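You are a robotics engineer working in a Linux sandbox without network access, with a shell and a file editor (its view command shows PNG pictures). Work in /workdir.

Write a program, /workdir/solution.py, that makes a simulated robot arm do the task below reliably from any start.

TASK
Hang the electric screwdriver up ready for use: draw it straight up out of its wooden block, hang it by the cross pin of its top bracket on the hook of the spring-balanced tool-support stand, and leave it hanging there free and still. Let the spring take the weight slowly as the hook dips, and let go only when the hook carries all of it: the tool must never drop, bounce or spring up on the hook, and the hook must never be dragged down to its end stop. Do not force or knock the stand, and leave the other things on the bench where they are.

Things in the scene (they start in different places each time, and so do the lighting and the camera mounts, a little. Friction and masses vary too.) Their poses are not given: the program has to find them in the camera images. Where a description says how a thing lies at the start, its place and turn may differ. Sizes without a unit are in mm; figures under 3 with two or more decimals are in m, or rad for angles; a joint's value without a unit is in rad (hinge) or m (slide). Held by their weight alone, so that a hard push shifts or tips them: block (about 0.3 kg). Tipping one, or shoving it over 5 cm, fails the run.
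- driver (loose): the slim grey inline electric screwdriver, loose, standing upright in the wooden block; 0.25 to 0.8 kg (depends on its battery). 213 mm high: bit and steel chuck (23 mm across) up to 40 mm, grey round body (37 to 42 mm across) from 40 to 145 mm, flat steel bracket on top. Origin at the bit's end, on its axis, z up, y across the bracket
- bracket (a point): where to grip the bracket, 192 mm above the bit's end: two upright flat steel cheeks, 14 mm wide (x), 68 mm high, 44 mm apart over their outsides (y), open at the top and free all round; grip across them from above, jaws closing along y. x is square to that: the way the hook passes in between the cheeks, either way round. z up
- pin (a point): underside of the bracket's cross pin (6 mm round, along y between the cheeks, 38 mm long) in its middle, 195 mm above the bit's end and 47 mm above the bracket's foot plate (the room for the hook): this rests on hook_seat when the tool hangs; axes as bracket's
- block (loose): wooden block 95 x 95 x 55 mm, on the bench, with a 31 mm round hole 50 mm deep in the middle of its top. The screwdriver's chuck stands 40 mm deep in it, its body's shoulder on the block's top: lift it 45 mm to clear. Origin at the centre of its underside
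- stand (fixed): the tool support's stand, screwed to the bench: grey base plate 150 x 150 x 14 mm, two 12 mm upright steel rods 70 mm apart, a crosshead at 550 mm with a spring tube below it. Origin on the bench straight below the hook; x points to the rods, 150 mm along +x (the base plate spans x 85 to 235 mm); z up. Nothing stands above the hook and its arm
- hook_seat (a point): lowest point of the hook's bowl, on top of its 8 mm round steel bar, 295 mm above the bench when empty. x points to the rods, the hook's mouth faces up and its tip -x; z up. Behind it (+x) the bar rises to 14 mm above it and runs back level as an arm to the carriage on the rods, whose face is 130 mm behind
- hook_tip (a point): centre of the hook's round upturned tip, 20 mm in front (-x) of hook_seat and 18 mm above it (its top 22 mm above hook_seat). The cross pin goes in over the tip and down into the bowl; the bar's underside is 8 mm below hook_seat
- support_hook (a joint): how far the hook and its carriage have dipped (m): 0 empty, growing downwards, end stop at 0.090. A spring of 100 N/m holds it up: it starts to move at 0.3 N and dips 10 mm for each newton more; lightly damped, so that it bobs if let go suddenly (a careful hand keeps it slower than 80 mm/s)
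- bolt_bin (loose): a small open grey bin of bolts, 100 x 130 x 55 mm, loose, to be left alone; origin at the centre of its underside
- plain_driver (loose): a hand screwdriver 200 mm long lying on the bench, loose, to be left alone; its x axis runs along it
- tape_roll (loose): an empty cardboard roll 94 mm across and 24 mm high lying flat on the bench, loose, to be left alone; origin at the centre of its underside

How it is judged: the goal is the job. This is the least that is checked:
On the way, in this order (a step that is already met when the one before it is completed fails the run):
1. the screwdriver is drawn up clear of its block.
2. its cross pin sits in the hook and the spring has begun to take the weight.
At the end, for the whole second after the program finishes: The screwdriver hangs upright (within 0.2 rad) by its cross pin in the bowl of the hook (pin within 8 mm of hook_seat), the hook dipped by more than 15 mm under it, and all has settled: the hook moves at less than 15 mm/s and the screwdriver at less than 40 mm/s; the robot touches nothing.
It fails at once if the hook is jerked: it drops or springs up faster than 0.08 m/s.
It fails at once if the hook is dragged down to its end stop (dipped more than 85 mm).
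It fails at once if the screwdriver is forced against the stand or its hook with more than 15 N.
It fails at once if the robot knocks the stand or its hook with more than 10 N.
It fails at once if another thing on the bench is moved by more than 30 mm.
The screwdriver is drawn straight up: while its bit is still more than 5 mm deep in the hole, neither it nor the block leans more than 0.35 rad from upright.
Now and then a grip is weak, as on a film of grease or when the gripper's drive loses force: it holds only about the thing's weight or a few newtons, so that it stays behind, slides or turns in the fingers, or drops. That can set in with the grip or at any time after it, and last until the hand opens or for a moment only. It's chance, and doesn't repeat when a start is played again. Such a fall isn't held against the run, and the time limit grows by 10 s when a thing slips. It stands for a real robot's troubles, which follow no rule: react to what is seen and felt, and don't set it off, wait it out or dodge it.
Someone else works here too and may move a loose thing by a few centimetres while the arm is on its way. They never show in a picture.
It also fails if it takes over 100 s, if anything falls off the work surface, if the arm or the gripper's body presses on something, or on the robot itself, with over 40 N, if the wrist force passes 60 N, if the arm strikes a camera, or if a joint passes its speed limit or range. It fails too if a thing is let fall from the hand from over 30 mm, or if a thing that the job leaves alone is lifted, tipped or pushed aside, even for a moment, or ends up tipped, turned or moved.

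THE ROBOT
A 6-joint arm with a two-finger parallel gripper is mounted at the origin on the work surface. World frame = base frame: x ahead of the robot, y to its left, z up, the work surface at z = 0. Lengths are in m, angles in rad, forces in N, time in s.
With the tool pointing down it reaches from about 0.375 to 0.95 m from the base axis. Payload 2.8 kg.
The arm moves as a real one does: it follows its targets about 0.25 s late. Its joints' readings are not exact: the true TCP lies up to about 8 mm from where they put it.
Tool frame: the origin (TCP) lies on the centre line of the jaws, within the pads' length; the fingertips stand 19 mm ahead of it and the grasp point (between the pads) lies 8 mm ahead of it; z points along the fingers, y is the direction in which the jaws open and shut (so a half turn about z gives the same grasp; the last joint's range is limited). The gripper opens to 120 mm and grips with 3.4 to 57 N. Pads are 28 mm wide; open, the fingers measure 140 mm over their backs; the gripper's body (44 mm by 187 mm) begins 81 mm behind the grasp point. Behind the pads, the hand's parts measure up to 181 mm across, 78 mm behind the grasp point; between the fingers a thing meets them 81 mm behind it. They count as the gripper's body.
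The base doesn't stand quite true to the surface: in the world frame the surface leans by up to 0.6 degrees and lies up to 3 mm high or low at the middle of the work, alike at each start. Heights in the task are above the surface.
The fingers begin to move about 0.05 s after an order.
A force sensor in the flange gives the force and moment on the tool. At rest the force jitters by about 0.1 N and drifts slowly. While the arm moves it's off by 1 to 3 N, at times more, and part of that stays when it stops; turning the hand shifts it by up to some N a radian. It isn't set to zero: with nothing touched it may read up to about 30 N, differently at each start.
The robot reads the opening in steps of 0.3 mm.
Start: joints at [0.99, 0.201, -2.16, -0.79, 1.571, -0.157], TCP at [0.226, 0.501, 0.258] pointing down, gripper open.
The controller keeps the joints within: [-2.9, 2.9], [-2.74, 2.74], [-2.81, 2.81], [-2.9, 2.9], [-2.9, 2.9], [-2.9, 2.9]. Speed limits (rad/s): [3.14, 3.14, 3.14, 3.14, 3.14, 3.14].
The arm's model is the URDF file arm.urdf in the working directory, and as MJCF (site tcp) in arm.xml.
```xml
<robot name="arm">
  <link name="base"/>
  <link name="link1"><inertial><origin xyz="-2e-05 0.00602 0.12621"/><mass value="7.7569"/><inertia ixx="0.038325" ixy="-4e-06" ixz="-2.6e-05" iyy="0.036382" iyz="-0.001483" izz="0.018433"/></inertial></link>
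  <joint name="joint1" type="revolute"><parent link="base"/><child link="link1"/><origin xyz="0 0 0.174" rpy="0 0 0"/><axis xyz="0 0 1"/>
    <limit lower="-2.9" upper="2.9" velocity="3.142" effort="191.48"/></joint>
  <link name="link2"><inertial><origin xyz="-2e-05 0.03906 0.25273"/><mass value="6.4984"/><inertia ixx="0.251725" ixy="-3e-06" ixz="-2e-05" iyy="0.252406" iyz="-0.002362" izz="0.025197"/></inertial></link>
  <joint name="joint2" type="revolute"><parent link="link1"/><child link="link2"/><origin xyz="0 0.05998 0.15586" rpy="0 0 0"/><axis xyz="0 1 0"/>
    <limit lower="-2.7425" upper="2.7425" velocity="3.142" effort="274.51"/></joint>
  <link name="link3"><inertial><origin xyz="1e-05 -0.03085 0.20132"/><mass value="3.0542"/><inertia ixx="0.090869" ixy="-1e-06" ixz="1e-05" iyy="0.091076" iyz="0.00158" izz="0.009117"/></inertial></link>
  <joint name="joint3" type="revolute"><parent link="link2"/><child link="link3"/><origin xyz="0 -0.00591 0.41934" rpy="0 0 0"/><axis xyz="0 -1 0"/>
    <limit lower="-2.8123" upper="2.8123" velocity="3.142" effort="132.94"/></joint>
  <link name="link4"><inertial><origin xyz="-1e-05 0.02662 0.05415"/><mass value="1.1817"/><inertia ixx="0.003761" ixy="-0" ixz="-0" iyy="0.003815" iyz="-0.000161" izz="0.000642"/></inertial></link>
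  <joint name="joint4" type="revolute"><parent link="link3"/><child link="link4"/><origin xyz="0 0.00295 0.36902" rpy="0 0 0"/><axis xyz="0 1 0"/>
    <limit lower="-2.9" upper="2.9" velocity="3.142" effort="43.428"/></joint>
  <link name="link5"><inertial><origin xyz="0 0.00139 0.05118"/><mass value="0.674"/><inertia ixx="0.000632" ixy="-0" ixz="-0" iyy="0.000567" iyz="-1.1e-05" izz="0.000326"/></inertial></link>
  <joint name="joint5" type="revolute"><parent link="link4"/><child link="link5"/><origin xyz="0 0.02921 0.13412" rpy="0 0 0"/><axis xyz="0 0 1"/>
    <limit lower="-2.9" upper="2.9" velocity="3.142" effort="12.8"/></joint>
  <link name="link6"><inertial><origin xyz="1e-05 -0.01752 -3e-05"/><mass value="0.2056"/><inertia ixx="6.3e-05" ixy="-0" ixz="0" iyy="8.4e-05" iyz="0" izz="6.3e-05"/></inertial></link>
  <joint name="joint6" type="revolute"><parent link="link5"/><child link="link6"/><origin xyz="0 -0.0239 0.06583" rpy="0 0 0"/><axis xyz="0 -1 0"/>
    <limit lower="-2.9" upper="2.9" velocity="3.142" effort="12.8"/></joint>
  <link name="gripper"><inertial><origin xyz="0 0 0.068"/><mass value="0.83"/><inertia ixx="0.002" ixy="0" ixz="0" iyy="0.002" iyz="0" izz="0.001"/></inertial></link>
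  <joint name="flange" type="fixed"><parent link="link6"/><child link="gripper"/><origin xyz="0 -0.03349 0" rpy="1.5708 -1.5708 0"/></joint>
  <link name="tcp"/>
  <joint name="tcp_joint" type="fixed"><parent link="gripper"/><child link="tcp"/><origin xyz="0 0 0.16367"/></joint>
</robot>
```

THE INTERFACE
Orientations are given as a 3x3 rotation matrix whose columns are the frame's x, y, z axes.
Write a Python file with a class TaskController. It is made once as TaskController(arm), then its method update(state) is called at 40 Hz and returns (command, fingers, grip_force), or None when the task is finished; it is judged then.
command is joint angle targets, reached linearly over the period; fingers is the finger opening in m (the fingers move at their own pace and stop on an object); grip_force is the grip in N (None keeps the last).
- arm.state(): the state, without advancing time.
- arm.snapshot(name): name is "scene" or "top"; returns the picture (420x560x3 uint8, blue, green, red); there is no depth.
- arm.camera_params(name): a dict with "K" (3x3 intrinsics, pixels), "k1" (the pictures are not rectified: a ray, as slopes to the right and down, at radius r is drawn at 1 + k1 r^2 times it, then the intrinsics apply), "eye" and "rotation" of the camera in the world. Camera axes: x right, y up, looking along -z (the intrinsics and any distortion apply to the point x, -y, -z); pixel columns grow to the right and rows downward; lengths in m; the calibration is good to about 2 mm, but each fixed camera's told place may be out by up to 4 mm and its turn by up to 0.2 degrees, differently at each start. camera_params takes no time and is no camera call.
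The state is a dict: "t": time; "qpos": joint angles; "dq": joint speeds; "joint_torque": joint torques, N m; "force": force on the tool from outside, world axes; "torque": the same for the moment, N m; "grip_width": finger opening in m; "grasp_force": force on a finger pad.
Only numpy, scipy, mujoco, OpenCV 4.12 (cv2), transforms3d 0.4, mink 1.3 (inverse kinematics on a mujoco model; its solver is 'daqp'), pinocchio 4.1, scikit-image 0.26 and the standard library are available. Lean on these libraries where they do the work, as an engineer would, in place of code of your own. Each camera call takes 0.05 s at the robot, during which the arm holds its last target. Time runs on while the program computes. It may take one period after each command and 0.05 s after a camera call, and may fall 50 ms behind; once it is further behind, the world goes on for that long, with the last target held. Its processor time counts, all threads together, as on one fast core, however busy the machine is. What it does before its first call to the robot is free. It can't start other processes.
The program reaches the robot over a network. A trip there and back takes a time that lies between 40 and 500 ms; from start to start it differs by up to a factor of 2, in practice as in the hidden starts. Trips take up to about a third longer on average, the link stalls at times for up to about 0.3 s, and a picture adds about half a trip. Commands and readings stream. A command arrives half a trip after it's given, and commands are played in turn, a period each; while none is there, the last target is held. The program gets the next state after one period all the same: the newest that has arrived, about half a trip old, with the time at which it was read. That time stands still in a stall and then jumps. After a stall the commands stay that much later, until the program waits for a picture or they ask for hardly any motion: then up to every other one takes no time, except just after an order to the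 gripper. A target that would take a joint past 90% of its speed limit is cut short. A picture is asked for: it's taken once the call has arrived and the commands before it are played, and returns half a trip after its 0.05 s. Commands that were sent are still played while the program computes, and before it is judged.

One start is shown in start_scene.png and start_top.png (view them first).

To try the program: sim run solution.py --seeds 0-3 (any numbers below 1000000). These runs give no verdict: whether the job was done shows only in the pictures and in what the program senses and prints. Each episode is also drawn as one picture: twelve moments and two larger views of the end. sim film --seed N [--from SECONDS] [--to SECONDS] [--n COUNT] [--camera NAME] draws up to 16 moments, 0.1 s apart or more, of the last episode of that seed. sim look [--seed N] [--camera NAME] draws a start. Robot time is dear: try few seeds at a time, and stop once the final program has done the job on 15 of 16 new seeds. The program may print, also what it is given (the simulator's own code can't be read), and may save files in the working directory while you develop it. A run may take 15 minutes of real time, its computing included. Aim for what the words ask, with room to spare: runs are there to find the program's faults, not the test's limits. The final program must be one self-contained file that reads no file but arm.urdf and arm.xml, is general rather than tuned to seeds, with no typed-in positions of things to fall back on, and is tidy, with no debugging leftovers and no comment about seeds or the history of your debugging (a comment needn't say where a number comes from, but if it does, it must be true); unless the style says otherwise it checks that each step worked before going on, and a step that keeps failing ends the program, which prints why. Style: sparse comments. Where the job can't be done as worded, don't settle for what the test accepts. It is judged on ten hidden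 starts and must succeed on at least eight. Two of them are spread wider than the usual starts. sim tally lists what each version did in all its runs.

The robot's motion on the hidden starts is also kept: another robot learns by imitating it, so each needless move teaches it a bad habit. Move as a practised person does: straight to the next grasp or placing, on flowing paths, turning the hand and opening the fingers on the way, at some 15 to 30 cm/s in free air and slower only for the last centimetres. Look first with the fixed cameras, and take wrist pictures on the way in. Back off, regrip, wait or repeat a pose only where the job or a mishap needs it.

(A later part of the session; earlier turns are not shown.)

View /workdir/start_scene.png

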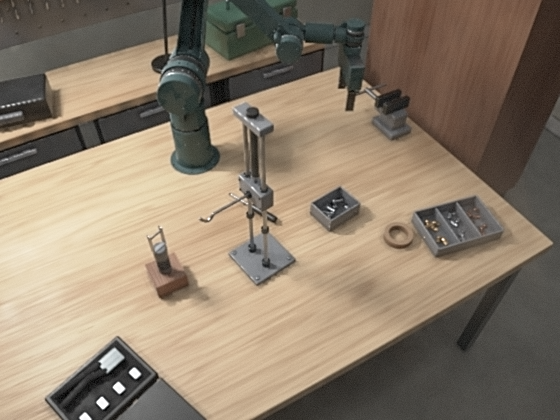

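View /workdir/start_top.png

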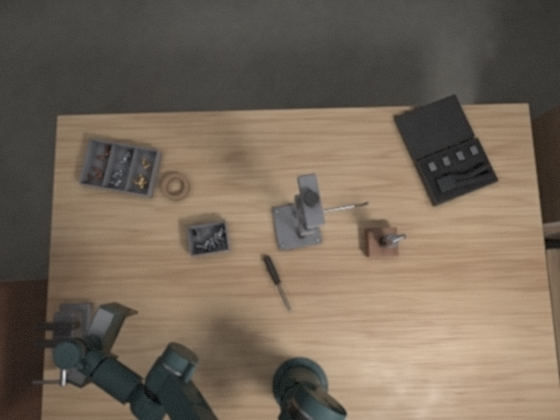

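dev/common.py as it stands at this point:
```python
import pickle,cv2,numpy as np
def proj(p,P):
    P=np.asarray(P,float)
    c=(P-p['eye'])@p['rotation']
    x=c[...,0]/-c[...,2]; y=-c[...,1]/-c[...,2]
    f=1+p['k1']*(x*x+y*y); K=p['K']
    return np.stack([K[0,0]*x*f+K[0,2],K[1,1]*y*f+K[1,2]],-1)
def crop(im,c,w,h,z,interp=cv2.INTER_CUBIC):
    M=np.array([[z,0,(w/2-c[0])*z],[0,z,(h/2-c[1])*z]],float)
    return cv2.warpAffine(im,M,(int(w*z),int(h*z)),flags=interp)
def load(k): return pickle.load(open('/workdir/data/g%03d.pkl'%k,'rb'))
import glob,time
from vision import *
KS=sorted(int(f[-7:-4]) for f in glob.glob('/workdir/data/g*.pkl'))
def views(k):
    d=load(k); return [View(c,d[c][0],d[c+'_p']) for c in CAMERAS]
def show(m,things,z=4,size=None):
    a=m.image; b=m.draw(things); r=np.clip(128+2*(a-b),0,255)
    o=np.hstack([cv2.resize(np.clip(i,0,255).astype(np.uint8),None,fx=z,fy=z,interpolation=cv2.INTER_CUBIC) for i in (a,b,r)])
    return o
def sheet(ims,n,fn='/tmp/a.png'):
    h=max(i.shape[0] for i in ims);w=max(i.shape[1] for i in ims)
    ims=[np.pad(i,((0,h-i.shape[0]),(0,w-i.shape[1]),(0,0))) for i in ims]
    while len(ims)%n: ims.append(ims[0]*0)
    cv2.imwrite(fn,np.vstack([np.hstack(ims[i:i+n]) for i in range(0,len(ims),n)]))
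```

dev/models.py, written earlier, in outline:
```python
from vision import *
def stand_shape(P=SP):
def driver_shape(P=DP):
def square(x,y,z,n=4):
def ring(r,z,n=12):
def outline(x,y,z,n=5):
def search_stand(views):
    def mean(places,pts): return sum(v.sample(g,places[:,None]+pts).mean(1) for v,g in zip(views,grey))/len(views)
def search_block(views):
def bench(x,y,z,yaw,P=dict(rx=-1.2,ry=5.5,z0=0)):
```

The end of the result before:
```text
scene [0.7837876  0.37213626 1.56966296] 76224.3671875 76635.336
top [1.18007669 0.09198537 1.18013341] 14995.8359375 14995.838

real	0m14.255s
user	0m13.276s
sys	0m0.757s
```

```bash
cd /workdir; sed -i 's/^BLUR = .*/BLUR = {"scene": [0.66,0,1], "top": [1.18,0,1]}/' dev/vision.py
cat > dev/t4.py <<'E'
from common import *
from models import *
from multiprocessing import Pool
S=stand_shape(); D=driver_shape()
def work(k):
    V=views(k); sc,p,yaw=search_stand(V); sb,pb=search_block(V)
    X={}
    for v in V:
        X[v.name]=fit([v],lambda x,v:[(S,*spose(x))],[*(p+.15*turn(yaw)[:,0])[:2],yaw],[.001,.001,.015],[.02,.02,.2],rounds=12)[0]
    mean=(X['scene']+X['top'])/2
    for v in V: v.eye[:2]+=(mean-X[v.name])[:2]
    oth=lambda v:[(S,*spose(mean))]
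    t=time.time()
    # block
    M=[Match(v,[(BLOCK,*bench(*pb[:2],0,a)) for a in (0,.8)],oth(v)+[(D,*bench(*pb[:2],.015,0))],3) for v in V]
    A=np.arange(0,np.pi/2,np.pi/12); c=[sum(m.solve([(BLOCK,*bench(*pb[:2],0,a))]) for m in M) for a in A]
    place=lambda x,v:[(BLOCK,*bench(x[0],x[1],0,x[2])),(D,*bench(x[0],x[1],.015,0))]
    xb,sd,c=fit(V,place,[*pb[:2],A[np.argmin(c)]],[.001,.001,.03],[.02,.02,.5],oth,rounds=9)
    t1=time.time()
    oth=lambda v:[(S,*spose(mean)),(BLOCK,*bench(xb[0],xb[1],0,xb[2]))]
    A=np.arange(0,np.pi,np.pi/18)
    M=[Match(v,[(D,*bench(*xb[:2],.015,a)) for a in A[::3]],oth(v),2) for v in V]
    C=np.array([[m.solve([(D,*bench(*xb[:2],.015,a))]) for a in A] for m in M])
    place=lambda x,v:[(D,*bench(x[0],x[1],.015,x[2]))]
    xd,sd,c=fit(V,place,[*xb[:2],A[C.sum(0).argmin()]],[.001,.001,.06],[.01,.01,.5],oth,rounds=9)
    t2=time.time()
    ims=[show(m,place(xd,0),3) for m in fit.matches]
    per=[fit([v],place,xd,[.001,.001,.06],[.01,.01,.5],oth,rounds=9)[0] for v in V]
    print(k,(xb[:2]-pb[:2]).round(3),xb.round(3),(xd-xb)[:2].round(4),xd[2].round(2),A[C.argmin(1)].round(2),(per[0]-xd).round(3),(per[1]-xd).round(3),np.round([t1-t,t2-t1],2))
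    return ims,(mean,xb,xd,[v.eye for v in V])
with Pool(4) as p: r=p.map(work,KS)
pickle.dump({k:a[1] for k,a in zip(KS,r)},open('/tmp/dr.pkl','wb'))
sheet([a[0][0] for a in r],5); sheet([a[0][1] for a in r],5,'/tmp/b.png')
E
export OPENBLAS_NUM_THREADS=1; time python3 dev/t4.py | sort -n
```

View /tmp/a.png

```text
0 [0.006 0.   ] [ 0.353 -0.313  1.296] [0.0007 0.0003] 2.77 [2.79 2.62] [0.    0.    0.003] [-0.001  0.    -0.059] [0.09 0.08]
1 [-0.006  0.001] [ 0.495 -0.249  0.209] [-0.0068  0.0006] 0.49 [0.52 0.  ] [-0.     0.     0.022] [-0.002  0.003 -0.063] [0.14 0.13]
2 [-0.008 -0.004] [ 0.346 -0.408  1.275] [-0.0006 -0.0012] 0.01 [0.17 0.  ] [-0.    -0.     0.035] [ 0.001 -0.001 -0.027] [0.13 0.09]
3 [0.004 0.005] [ 0.372 -0.252 -0.074] [0.0015 0.0011] 2.73 [2.79 2.62] [0.    0.    0.005] [-0.001  0.001 -0.029] [0.13 0.09]
4 [-0.006  0.002] [0.516 0.186 1.044] [-0.0027 -0.0014] 2.35 [2.09 2.97] [-0.001 -0.002  0.188] [-0.001 -0.     0.004] [0.14 0.13]
5 [-0.007  0.002] [ 0.473 -0.332  0.259] [-0.0025 -0.0009] 0.64 [0.7 0.7] [-0.002  0.    -0.003] [0.001 0.    0.015] [0.14 0.11]
6 [-0.006 -0.004] [0.404 0.306 1.42 ] [-0.0006  0.0002] 2.59 [2.62 2.62] [ 0.001 -0.001 -0.037] [-0.001  0.     0.048] [0.13 0.08]
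7 [-0.003  0.001] [ 0.435 -0.41   0.069] [-0.0028  0.0027] 0.86 [0.87 1.05] [-0.001  0.005 -0.293] [-0.002  0.009  0.088] [0.14 0.13]
8 [ 0.007 -0.   ] [ 0.41  -0.25   0.267] [0.     0.0004] -0.05 [0.   2.97] [ 0.     0.    -0.008] [-0.004  0.002  0.035] [0.1  0.08]
9 [ 0.007 -0.003] [ 0.515  0.286 -0.107] [ 0.0007 -0.0002] 2.75 [2.79 2.97] [ 0.    -0.    -0.004] [-0.002  0.003  0.037] [0.13 0.09]
10 [-0.003  0.004] [0.582 0.244 0.089] [-0.0047  0.002 ] 0.21 [0.17 1.75] [-0.001  0.001 -0.008] [-0.001  0.     0.055] [0.13 0.12]
11 [ 0.006 -0.001] [0.514 0.253 1.272] [ 0.0003 -0.0004] 2.95 [2.97 2.97] [-0.    -0.    -0.006] [0.001 0.004 0.032] [0.1  0.08]
12 [0.    0.006] [ 0.41  -0.23   1.287] [0.0018 0.0002] 2.84 [2.79 2.79] [0.001 0.    0.   ] [-0.001  0.     0.007] [0.12 0.09]
13 [-0.005  0.004] [ 0.489 -0.239  1.18 ] [0.0006 0.0008] 2.82 [2.79 2.62] [0.    0.    0.013] [-0.001  0.    -0.172] [0.13 0.1 ]
14 [-0.002 -0.003] [0.38  0.202 0.166] [ 0.0018 -0.0007] -0.07 [0.   2.79] [-0.     0.     0.009] [ 0.003  0.004 -0.071] [0.11 0.11]
15 [-0.002  0.005] [0.401 0.357 1.437] [0.0001 0.0007] 2.92 [2.97 0.  ] [ 0.001 -0.    -0.025] [-0.003  0.001 -0.06 ] [0.11 0.1 ]
16 [0.001 0.   ] [ 0.467 -0.285  0.28 ] [-0.0003 -0.0002] 0.36 [0.35 0.52] [ 0. -0.  0.] [-0.001 -0.    -0.019] [0.08 0.08]
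17 [-0.003 -0.002] [0.519 0.329 0.061] [-0.0011  0.0003] 0.24 [0.17 0.35] [ 0.001 -0.001 -0.008] [-0.002  0.001  0.006] [0.12 0.1 ]
18 [-0.    -0.002] [0.522 0.266 0.09 ] [0.0001 0.0002] 0.16 [0.17 0.17] [ 0.     0.    -0.008] [-0.001 -0.004  0.01 ] [0.09 0.07]
19 [-0.001  0.001] [0.409 0.367 0.036] [-0.0003  0.    ] -0.07 [0. 0.] [-0.    -0.    -0.008] [-0.    -0.002  0.083] [0.07 0.08]
20 [-0.006  0.003] [0.551 0.173 0.396] [-0.     -0.0004] 0.65 [0.7 0.7] [ 0.001 -0.    -0.02 ] [-0.001  0.001 -0.017] [0.14 0.08]
21 [-0.002  0.   ] [0.45  0.282 1.178] [-0.0002 -0.0032] 2.67 [2.62 2.44] [-0.     0.    -0.005] [ 0.    -0.001 -0.029] [0.14 0.12]
22 [-0.006 -0.007] [0.523 0.366 0.273] [-0.0001 -0.0004] 0.21 [0.17 0.17] [-0.001  0.    -0.   ] [0.001 0.002 0.009] [0.14 0.08]
23 [-0.002  0.002] [ 0.492 -0.269  1.342] [-0.0017 -0.0005] 2.94 [2.97 2.97] [-0. -0. -0.] [ 0.002 -0.001  0.004] [0.09 0.12]
24 [ 0.001 -0.   ] [ 0.453 -0.201  1.244] [ 0.001  -0.0007] 2.55 [2.62 2.44] [-0.    -0.    -0.009] [ 0.     0.001 -0.116] [0.08 0.09]
25 [-0.003  0.004] [ 0.323 -0.4    0.239] [0.0008 0.001 ] 0.28 [0.17 0.35] [ 0.    0.   -0.03] [-0.    -0.002  0.073] [0.13 0.11]
26 [ 0.002 -0.004] [0.503 0.257 1.282] [0.0004 0.0004] 2.86 [2.79 0.  ] [ 0.    -0.     0.001] [-0.003  0.     0.083] [0.09 0.09]
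27 [-0.004  0.003] [ 0.406 -0.205 -0.117] [0.0001 0.0037] -0.08 [2.97 0.  ] [-0.     0.001 -0.045] [ 0.    -0.001  0.057] [0.13 0.13]
28 [-0.004  0.005] [ 0.553 -0.196  0.67 ] [-0.0048  0.003 ] 0.06 [2.97 0.17] [-0.    -0.    -0.002] [0.    0.001 0.022] [0.16 0.12]
29 [-0.001 -0.002] [ 0.36  -0.406 -0.101] [0.0009 0.0001] 0.13 [0.17 0.17] [ 0.     0.    -0.007] [-0.002 -0.003  0.126] [0.14 0.08]

real	0m5.580s
user	0m18.629s
sys	0m0.478s
```

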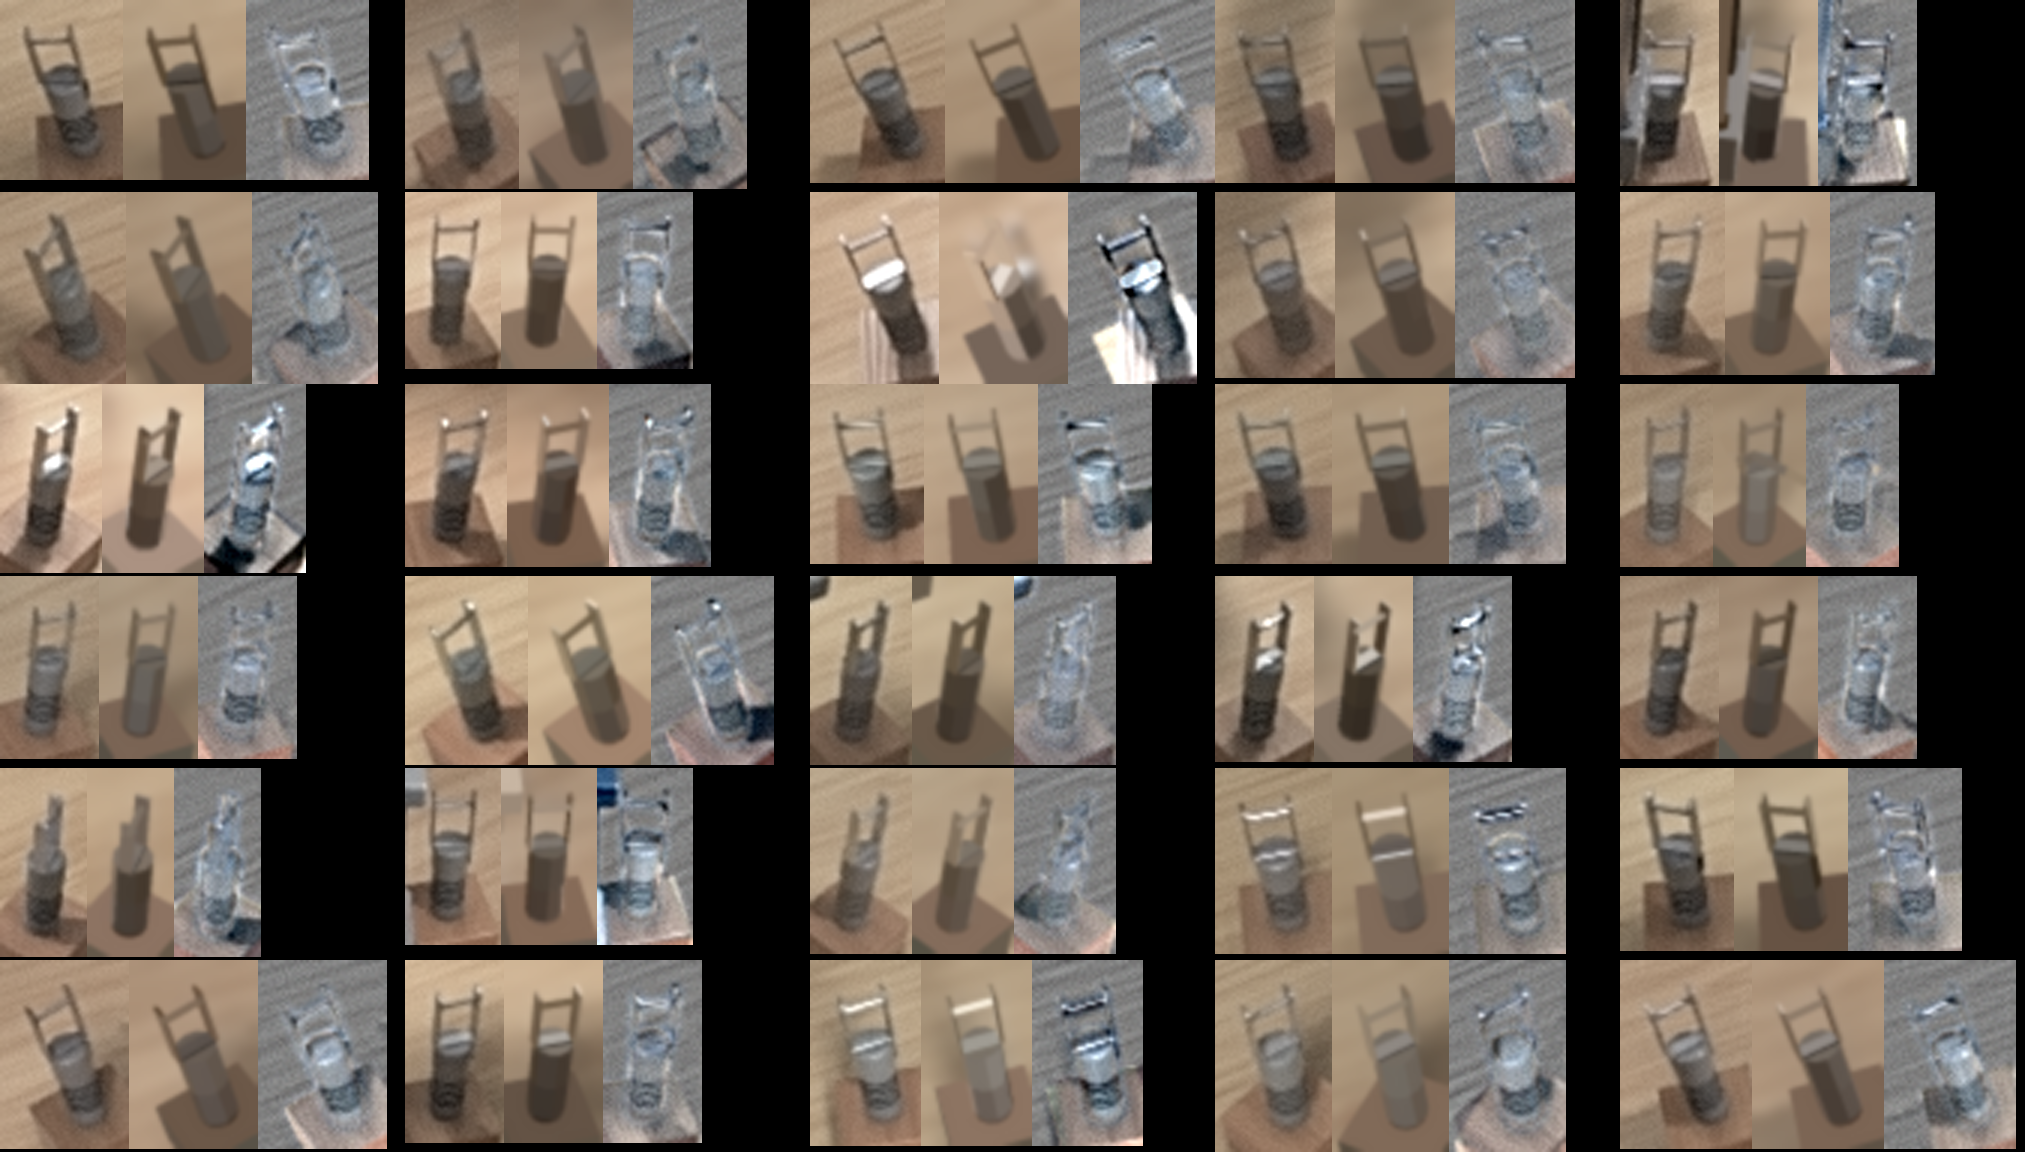

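```bash
cd /workdir; python3 -c "
import pickle;print(pickle.load(open('/tmp/dr.pkl','rb'))[0])"
cat > dev/exp1.py <<'E'
import numpy as np, pickle, mujoco, time
from scipy.spatial.transform import Rotation
def down(yaw):
    c,s=np.cos(yaw),np.sin(yaw); return np.array([[c,s,0],[s,-c,0],[0,0,-1.]])
class TaskController:
    def __init__(s, arm):
        s.m=mujoco.MjModel.from_xml_path('arm.xml'); s.d=mujoco.MjData(s.m)
        s.arm=arm; s.st=arm.state(); s.q=s.st['qpos'].copy(); s.w=.12; s.f=30; s.log=[]; s.pics=[]; s.tag=''
        s.p,R=s.fk(s.q); s.yaw=np.arctan2(R[1,0],R[0,0]); s.g=s.run()
    def fk(s,q):
        s.d.qpos[:]=q; mujoco.mj_kinematics(s.m,s.d); mujoco.mj_comPos(s.m,s.d)
        return s.d.site_xpos[0].copy(), s.d.site_xmat[0].reshape(3,3).copy()
    def ik(s,p,R):
        J=np.zeros((6,6))
        for i in range(4):
            a,B=s.fk(s.q); mujoco.mj_jacSite(s.m,s.d,J[:3],J[3:],0)
            s.q=s.q+np.linalg.solve(J,np.r_[p-a,Rotation.from_matrix(R@B.T).as_rotvec()])
    def move(s,p,yaw,T,polar=False,lin=False):
        p=np.array(p,float); p0,y0=s.p.copy(),s.yaw; n=int(T*40)
        for i in range(1,n+1):
            u=i/n
            if not lin: u=u**3*(10-15*u+6*u*u)
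            s.p=p0+(p-p0)*u; s.yaw=y0+(yaw-y0)*u
            if polar:
                r=np.hypot(*p0[:2])*(1-u)+np.hypot(*p[:2])*u-polar*np.sin(np.pi*u); a=np.arctan2(p0[1],p0[0])*(1-u)+np.arctan2(p[1],p[0])*u
                s.p[:2]=r*np.cos(a),r*np.sin(a)
            s.ik(s.p,down(s.yaw)); yield
    def wait(s,T,tag=None):
        if tag: s.tag=tag
        for i in range(int(T*40)): yield
    def pic(s,tag):
        d={'tag':tag}
        for n in ('scene','top'): d[n]=[s.arm.snapshot(n)]; d[n+'_p']=s.arm.camera_params(n)
        d['state']=s.arm.state(); s.pics.append(d)
    def run(s):
        yield from s.wait(1,'start'); s.tag='go'
        B=np.array([.354,-.313,0]); yb=2.77-np.pi
        yield from s.move([.42,-.05,.36],.3,3,.06); yield from s.wait(1,'r0'); s.pic('free')
        s.w=.08
        yield from s.move([.45,-.25,.36],-1.0,1.5); yield from s.wait(1,'r1'); s.pic('free')
        yield from s.move(B+[0,0,.27],yb,1.2); yield from s.wait(1,'r2'); s.pic('hover')
        yield from s.move(B+[0,0,.33],yb,.8); yield from s.wait(1.5,'r3')
        yield from s.move(B+[0,0,.27],yb,2.5); yield from s.wait(1.5,'r4')
        yield from s.move(B+[0,0,.213],yb,1); yield from s.wait(1,'r5'); s.pic('around')
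        s.w=0.0; yield from s.wait(1.5,'close'); s.pic('closed')
        yield from s.move(B+[0,0,.28],yb,1.2); yield from s.wait(1.5,'lifted'); s.pic('lifted')
        ys=1.415; X=np.array([np.cos(ys),np.sin(ys),0]); H=np.array([.608,.083,0])-.15*X
        zh=.295+.0305+.003
        yield from s.move(H-.07*X+[0,0,zh],ys-np.pi,2); yield from s.wait(1.5,'front'); s.pic('front')
        yield from s.move(H+[0,0,zh],ys-np.pi,1.5); yield from s.wait(1.5,'in'); s.pic('in')
        F0=np.mean([l[0]['force'][2] for l in s.log if l[4]=='r5'][-10:]); F1=np.mean([l[0]['force'][2] for l in s.log if l[4]=='lifted'][-10:])
        dip=np.clip((F0-F1-.3)/100,.02,.075); print('W',F0-F1)
        yield from s.move(H+[0,0,zh-.04],ys-np.pi,2); yield from s.wait(1.5,'touch'); s.pic('touch')
        yield from s.move(H+[0,0,zh-.0305-dip],ys-np.pi,2); yield from s.wait(1.5,'down'); s.pic('down')
        s.f=3.4; yield from s.wait(1,'soft'); s.tag='open'
        w0=s.st['grip_width']
        for w in np.arange(w0-.003,w0+.004,.00005): s.w=w; yield
        s.w=.07; yield from s.wait(1.5,'opened'); s.pic('opened')
        yield from s.move(s.p+[0,0,.06],s.yaw,1); yield from s.wait(1,'end'); s.pic('end')
    def update(s, st):
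        s.st=st; s.log.append((st,s.q.copy(),s.w,s.f,s.tag))
        try: next(s.g)
        except StopIteration:
            pickle.dump((s.log,s.pics),open('/workdir/data/e1.pkl','wb')); return None
        return s.q,s.w,s.f
E
sim run dev/exp1.py --seeds 0
```

```text
(array([0.60614967, 0.08282548, 1.41239798]), array([ 0.35263287, -0.31284081,  1.29645494]), array([ 0.35333489, -0.31249189,  2.76765862]), [array([ 1.37278843, -0.40497022,  1.26209794]), array([0.42194242, 0.04632217, 1.36379492])])
seed 0: ran (51.3 s, 0.06 s of it while the program computed)
  peaks (forces smoothed over 0.04 s; joint_speed as a share of its limit): {'wrist_N': 1.47, 'joint_speed': 0.54}
  printed:
    W 0.1910640976567528
seed 0 drawn, picture: /workdir/pics/film_31_0.png
1 run
```

View /workdir/pics/film_31_0.png

```bash
cd /workdir; cat > dev/plot.py <<'E'
import pickle,sys,numpy as np,mujoco,cv2
m=mujoco.MjModel.from_xml_path('/workdir/arm.xml');D=mujoco.MjData(m)
def fk(q):
    D.qpos[:]=q;mujoco.mj_kinematics(m,D);return D.site_xpos[0].copy(),D.site_xmat[0].reshape(3,3).copy()
def plot(t,rows,tags,fn='/tmp/a.png',W=1800,H=230):
    out=[]
    for name,Y in rows:
        Y=np.array(Y,float).reshape(len(t),-1); im=np.full((H,W,3),255,np.uint8); lo,hi=Y.min(),Y.max()+1e-9
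        X=(60+(t-t[0])/(t[-1]-t[0])*(W-70)).astype(int)
        step=10**np.floor(np.log10((hi-lo)/2)); step*=5 if (hi-lo)/step>15 else 2 if (hi-lo)/step>8 else 1
        for v in np.arange(np.ceil(lo/step)*step,hi,step):
            y=int(H-10-(v-lo)/(hi-lo)*(H-30)); cv2.line(im,(60,y),(W,y),(225,225,225)); cv2.putText(im,'%.4g'%round(v,9),(0,y+4),0,.4,(0,0,0))
        for i in range(len(t)):
            if i==0 or tags[i]!=tags[i-1]: cv2.line(im,(X[i],0),(X[i],H),(200,200,200)); cv2.putText(im,'%s %.1f'%(tags[i],t[i]),(X[i],10),0,.35,(0,0,0))
        for y,c in zip(Y.T,[(0,0,220),(0,150,0),(220,0,0),(0,150,200),(200,0,200),(100,100,0)]):
            cv2.polylines(im,[np.c_[X,(H-10-(y-lo)/(hi-lo)*(H-30)).astype(int)].astype(np.int32)],False,c,1,cv2.LINE_AA)
        cv2.putText(im,name,(70,30),0,.6,(0,0,0)); out.append(im)
    cv2.imwrite(fn,np.vstack(out))
if __name__=='__main__':
    log,pics=pickle.load(open(sys.argv[1],'rb'))[:2]
    F0=log[0][0]['force'];M0=log[0][0]['torque']
    if len(sys.argv)>2: log=[l for l in log if float(sys.argv[2])<=l[0]['t']<=float(sys.argv[3])]
    t=np.array([l[0]['t'] for l in log]); g=lambda k:np.array([l[0][k] for l in log])
    P=np.array([fk(q)[0] for q in g('qpos')]);C=np.array([fk(l[1])[0] for l in log])
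    plot(t,[('pos',P-P[-1]),('err mm',np.clip((P-C)*1000,-10,10)),('force',g('force')-F0),('torque',g('torque')-M0),('width',np.c_[g('grip_width'),[l[2] for l in log]]*1000),('gf',g('grasp_force'))],[l[4] for l in log])
E
python3 dev/plot.py data/e1.pkl
```

View /tmp/a.png

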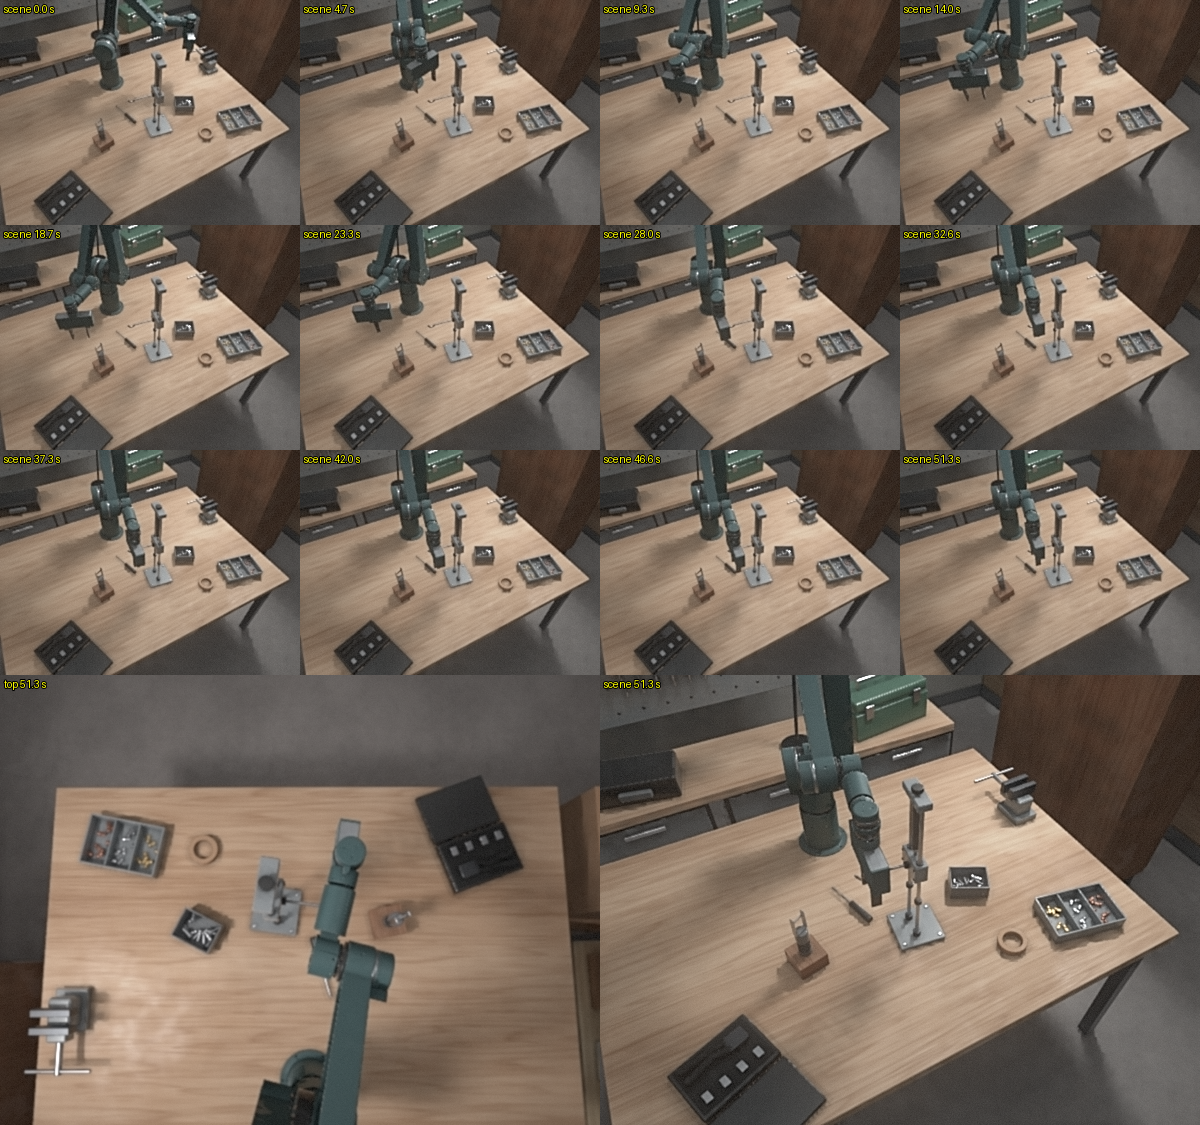

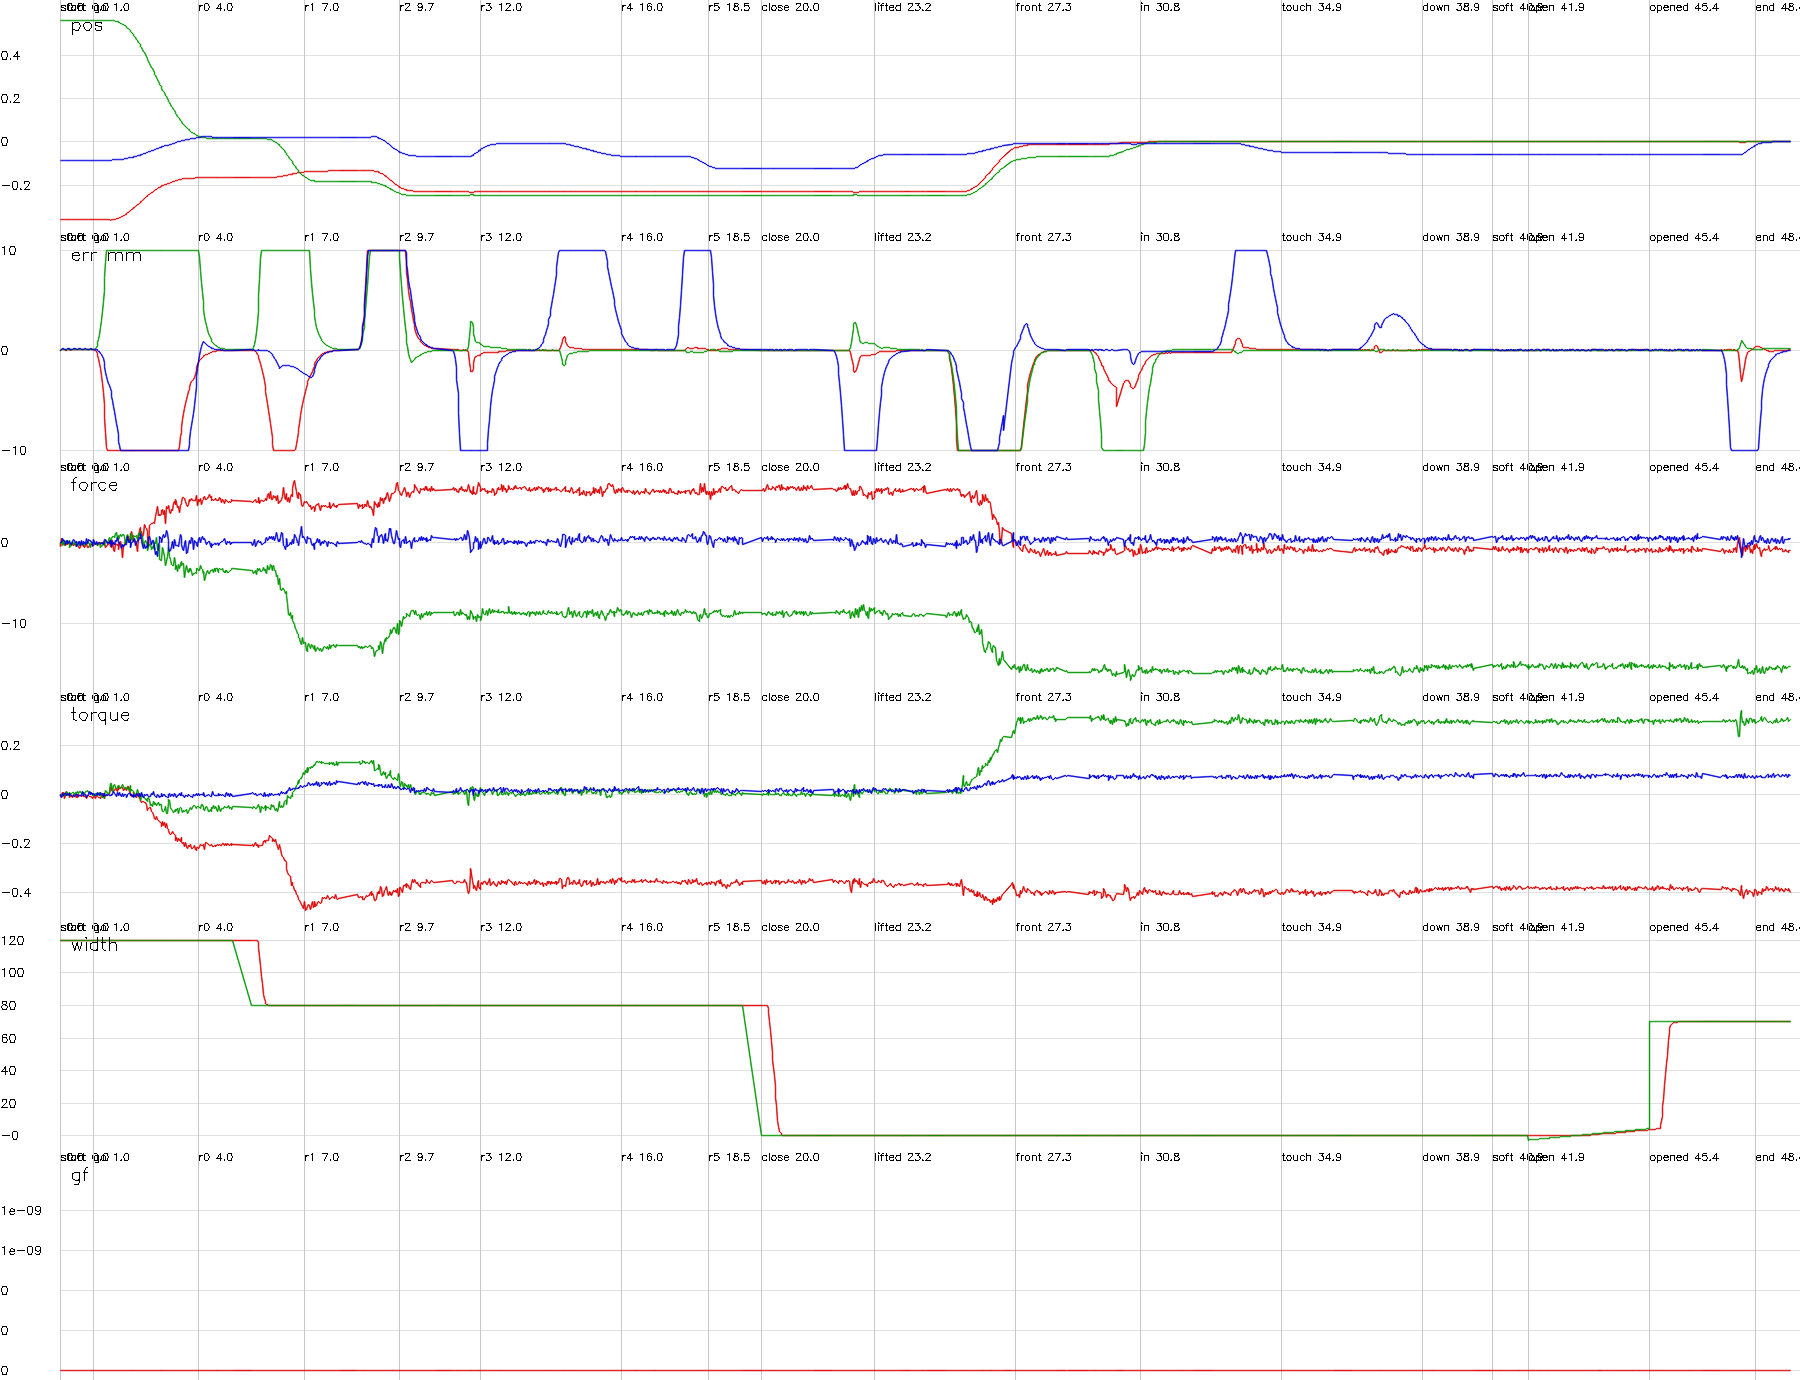

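```bash
cd /workdir; cd dev; python3 -c "
from common import *
for k in range(4): print(k,load(k)['scene_p']['eye'])"; cd ..; mv data/e1.pkl data/e0.pkl
sed -i "/move(B+\[0,0,.33\]/d; /yb,2.5)/d" dev/exp1.py; sim run dev/exp1.py --seeds 3; python3 dev/plot.py data/e1.pkl 11 60
```

View /tmp/a.png

```text
0 [ 1.37271458 -0.40451649  1.26209794]
1 [ 1.35425902 -0.3931531   1.27330942]
2 [ 1.37413466 -0.38862576  1.26093593]
3 [ 1.35596938 -0.41520471  1.23687182]
seed 3: ran (45.26 s, 0.06 s of it while the program computed)
  peaks (forces smoothed over 0.04 s; joint_speed as a share of its limit): {'wrist_N': 8.78, 'joint_speed': 0.54}
  printed:
    W 6.778763269889932
seed 3 drawn, picture: /workdir/pics/film_32_3.png
1 run
```

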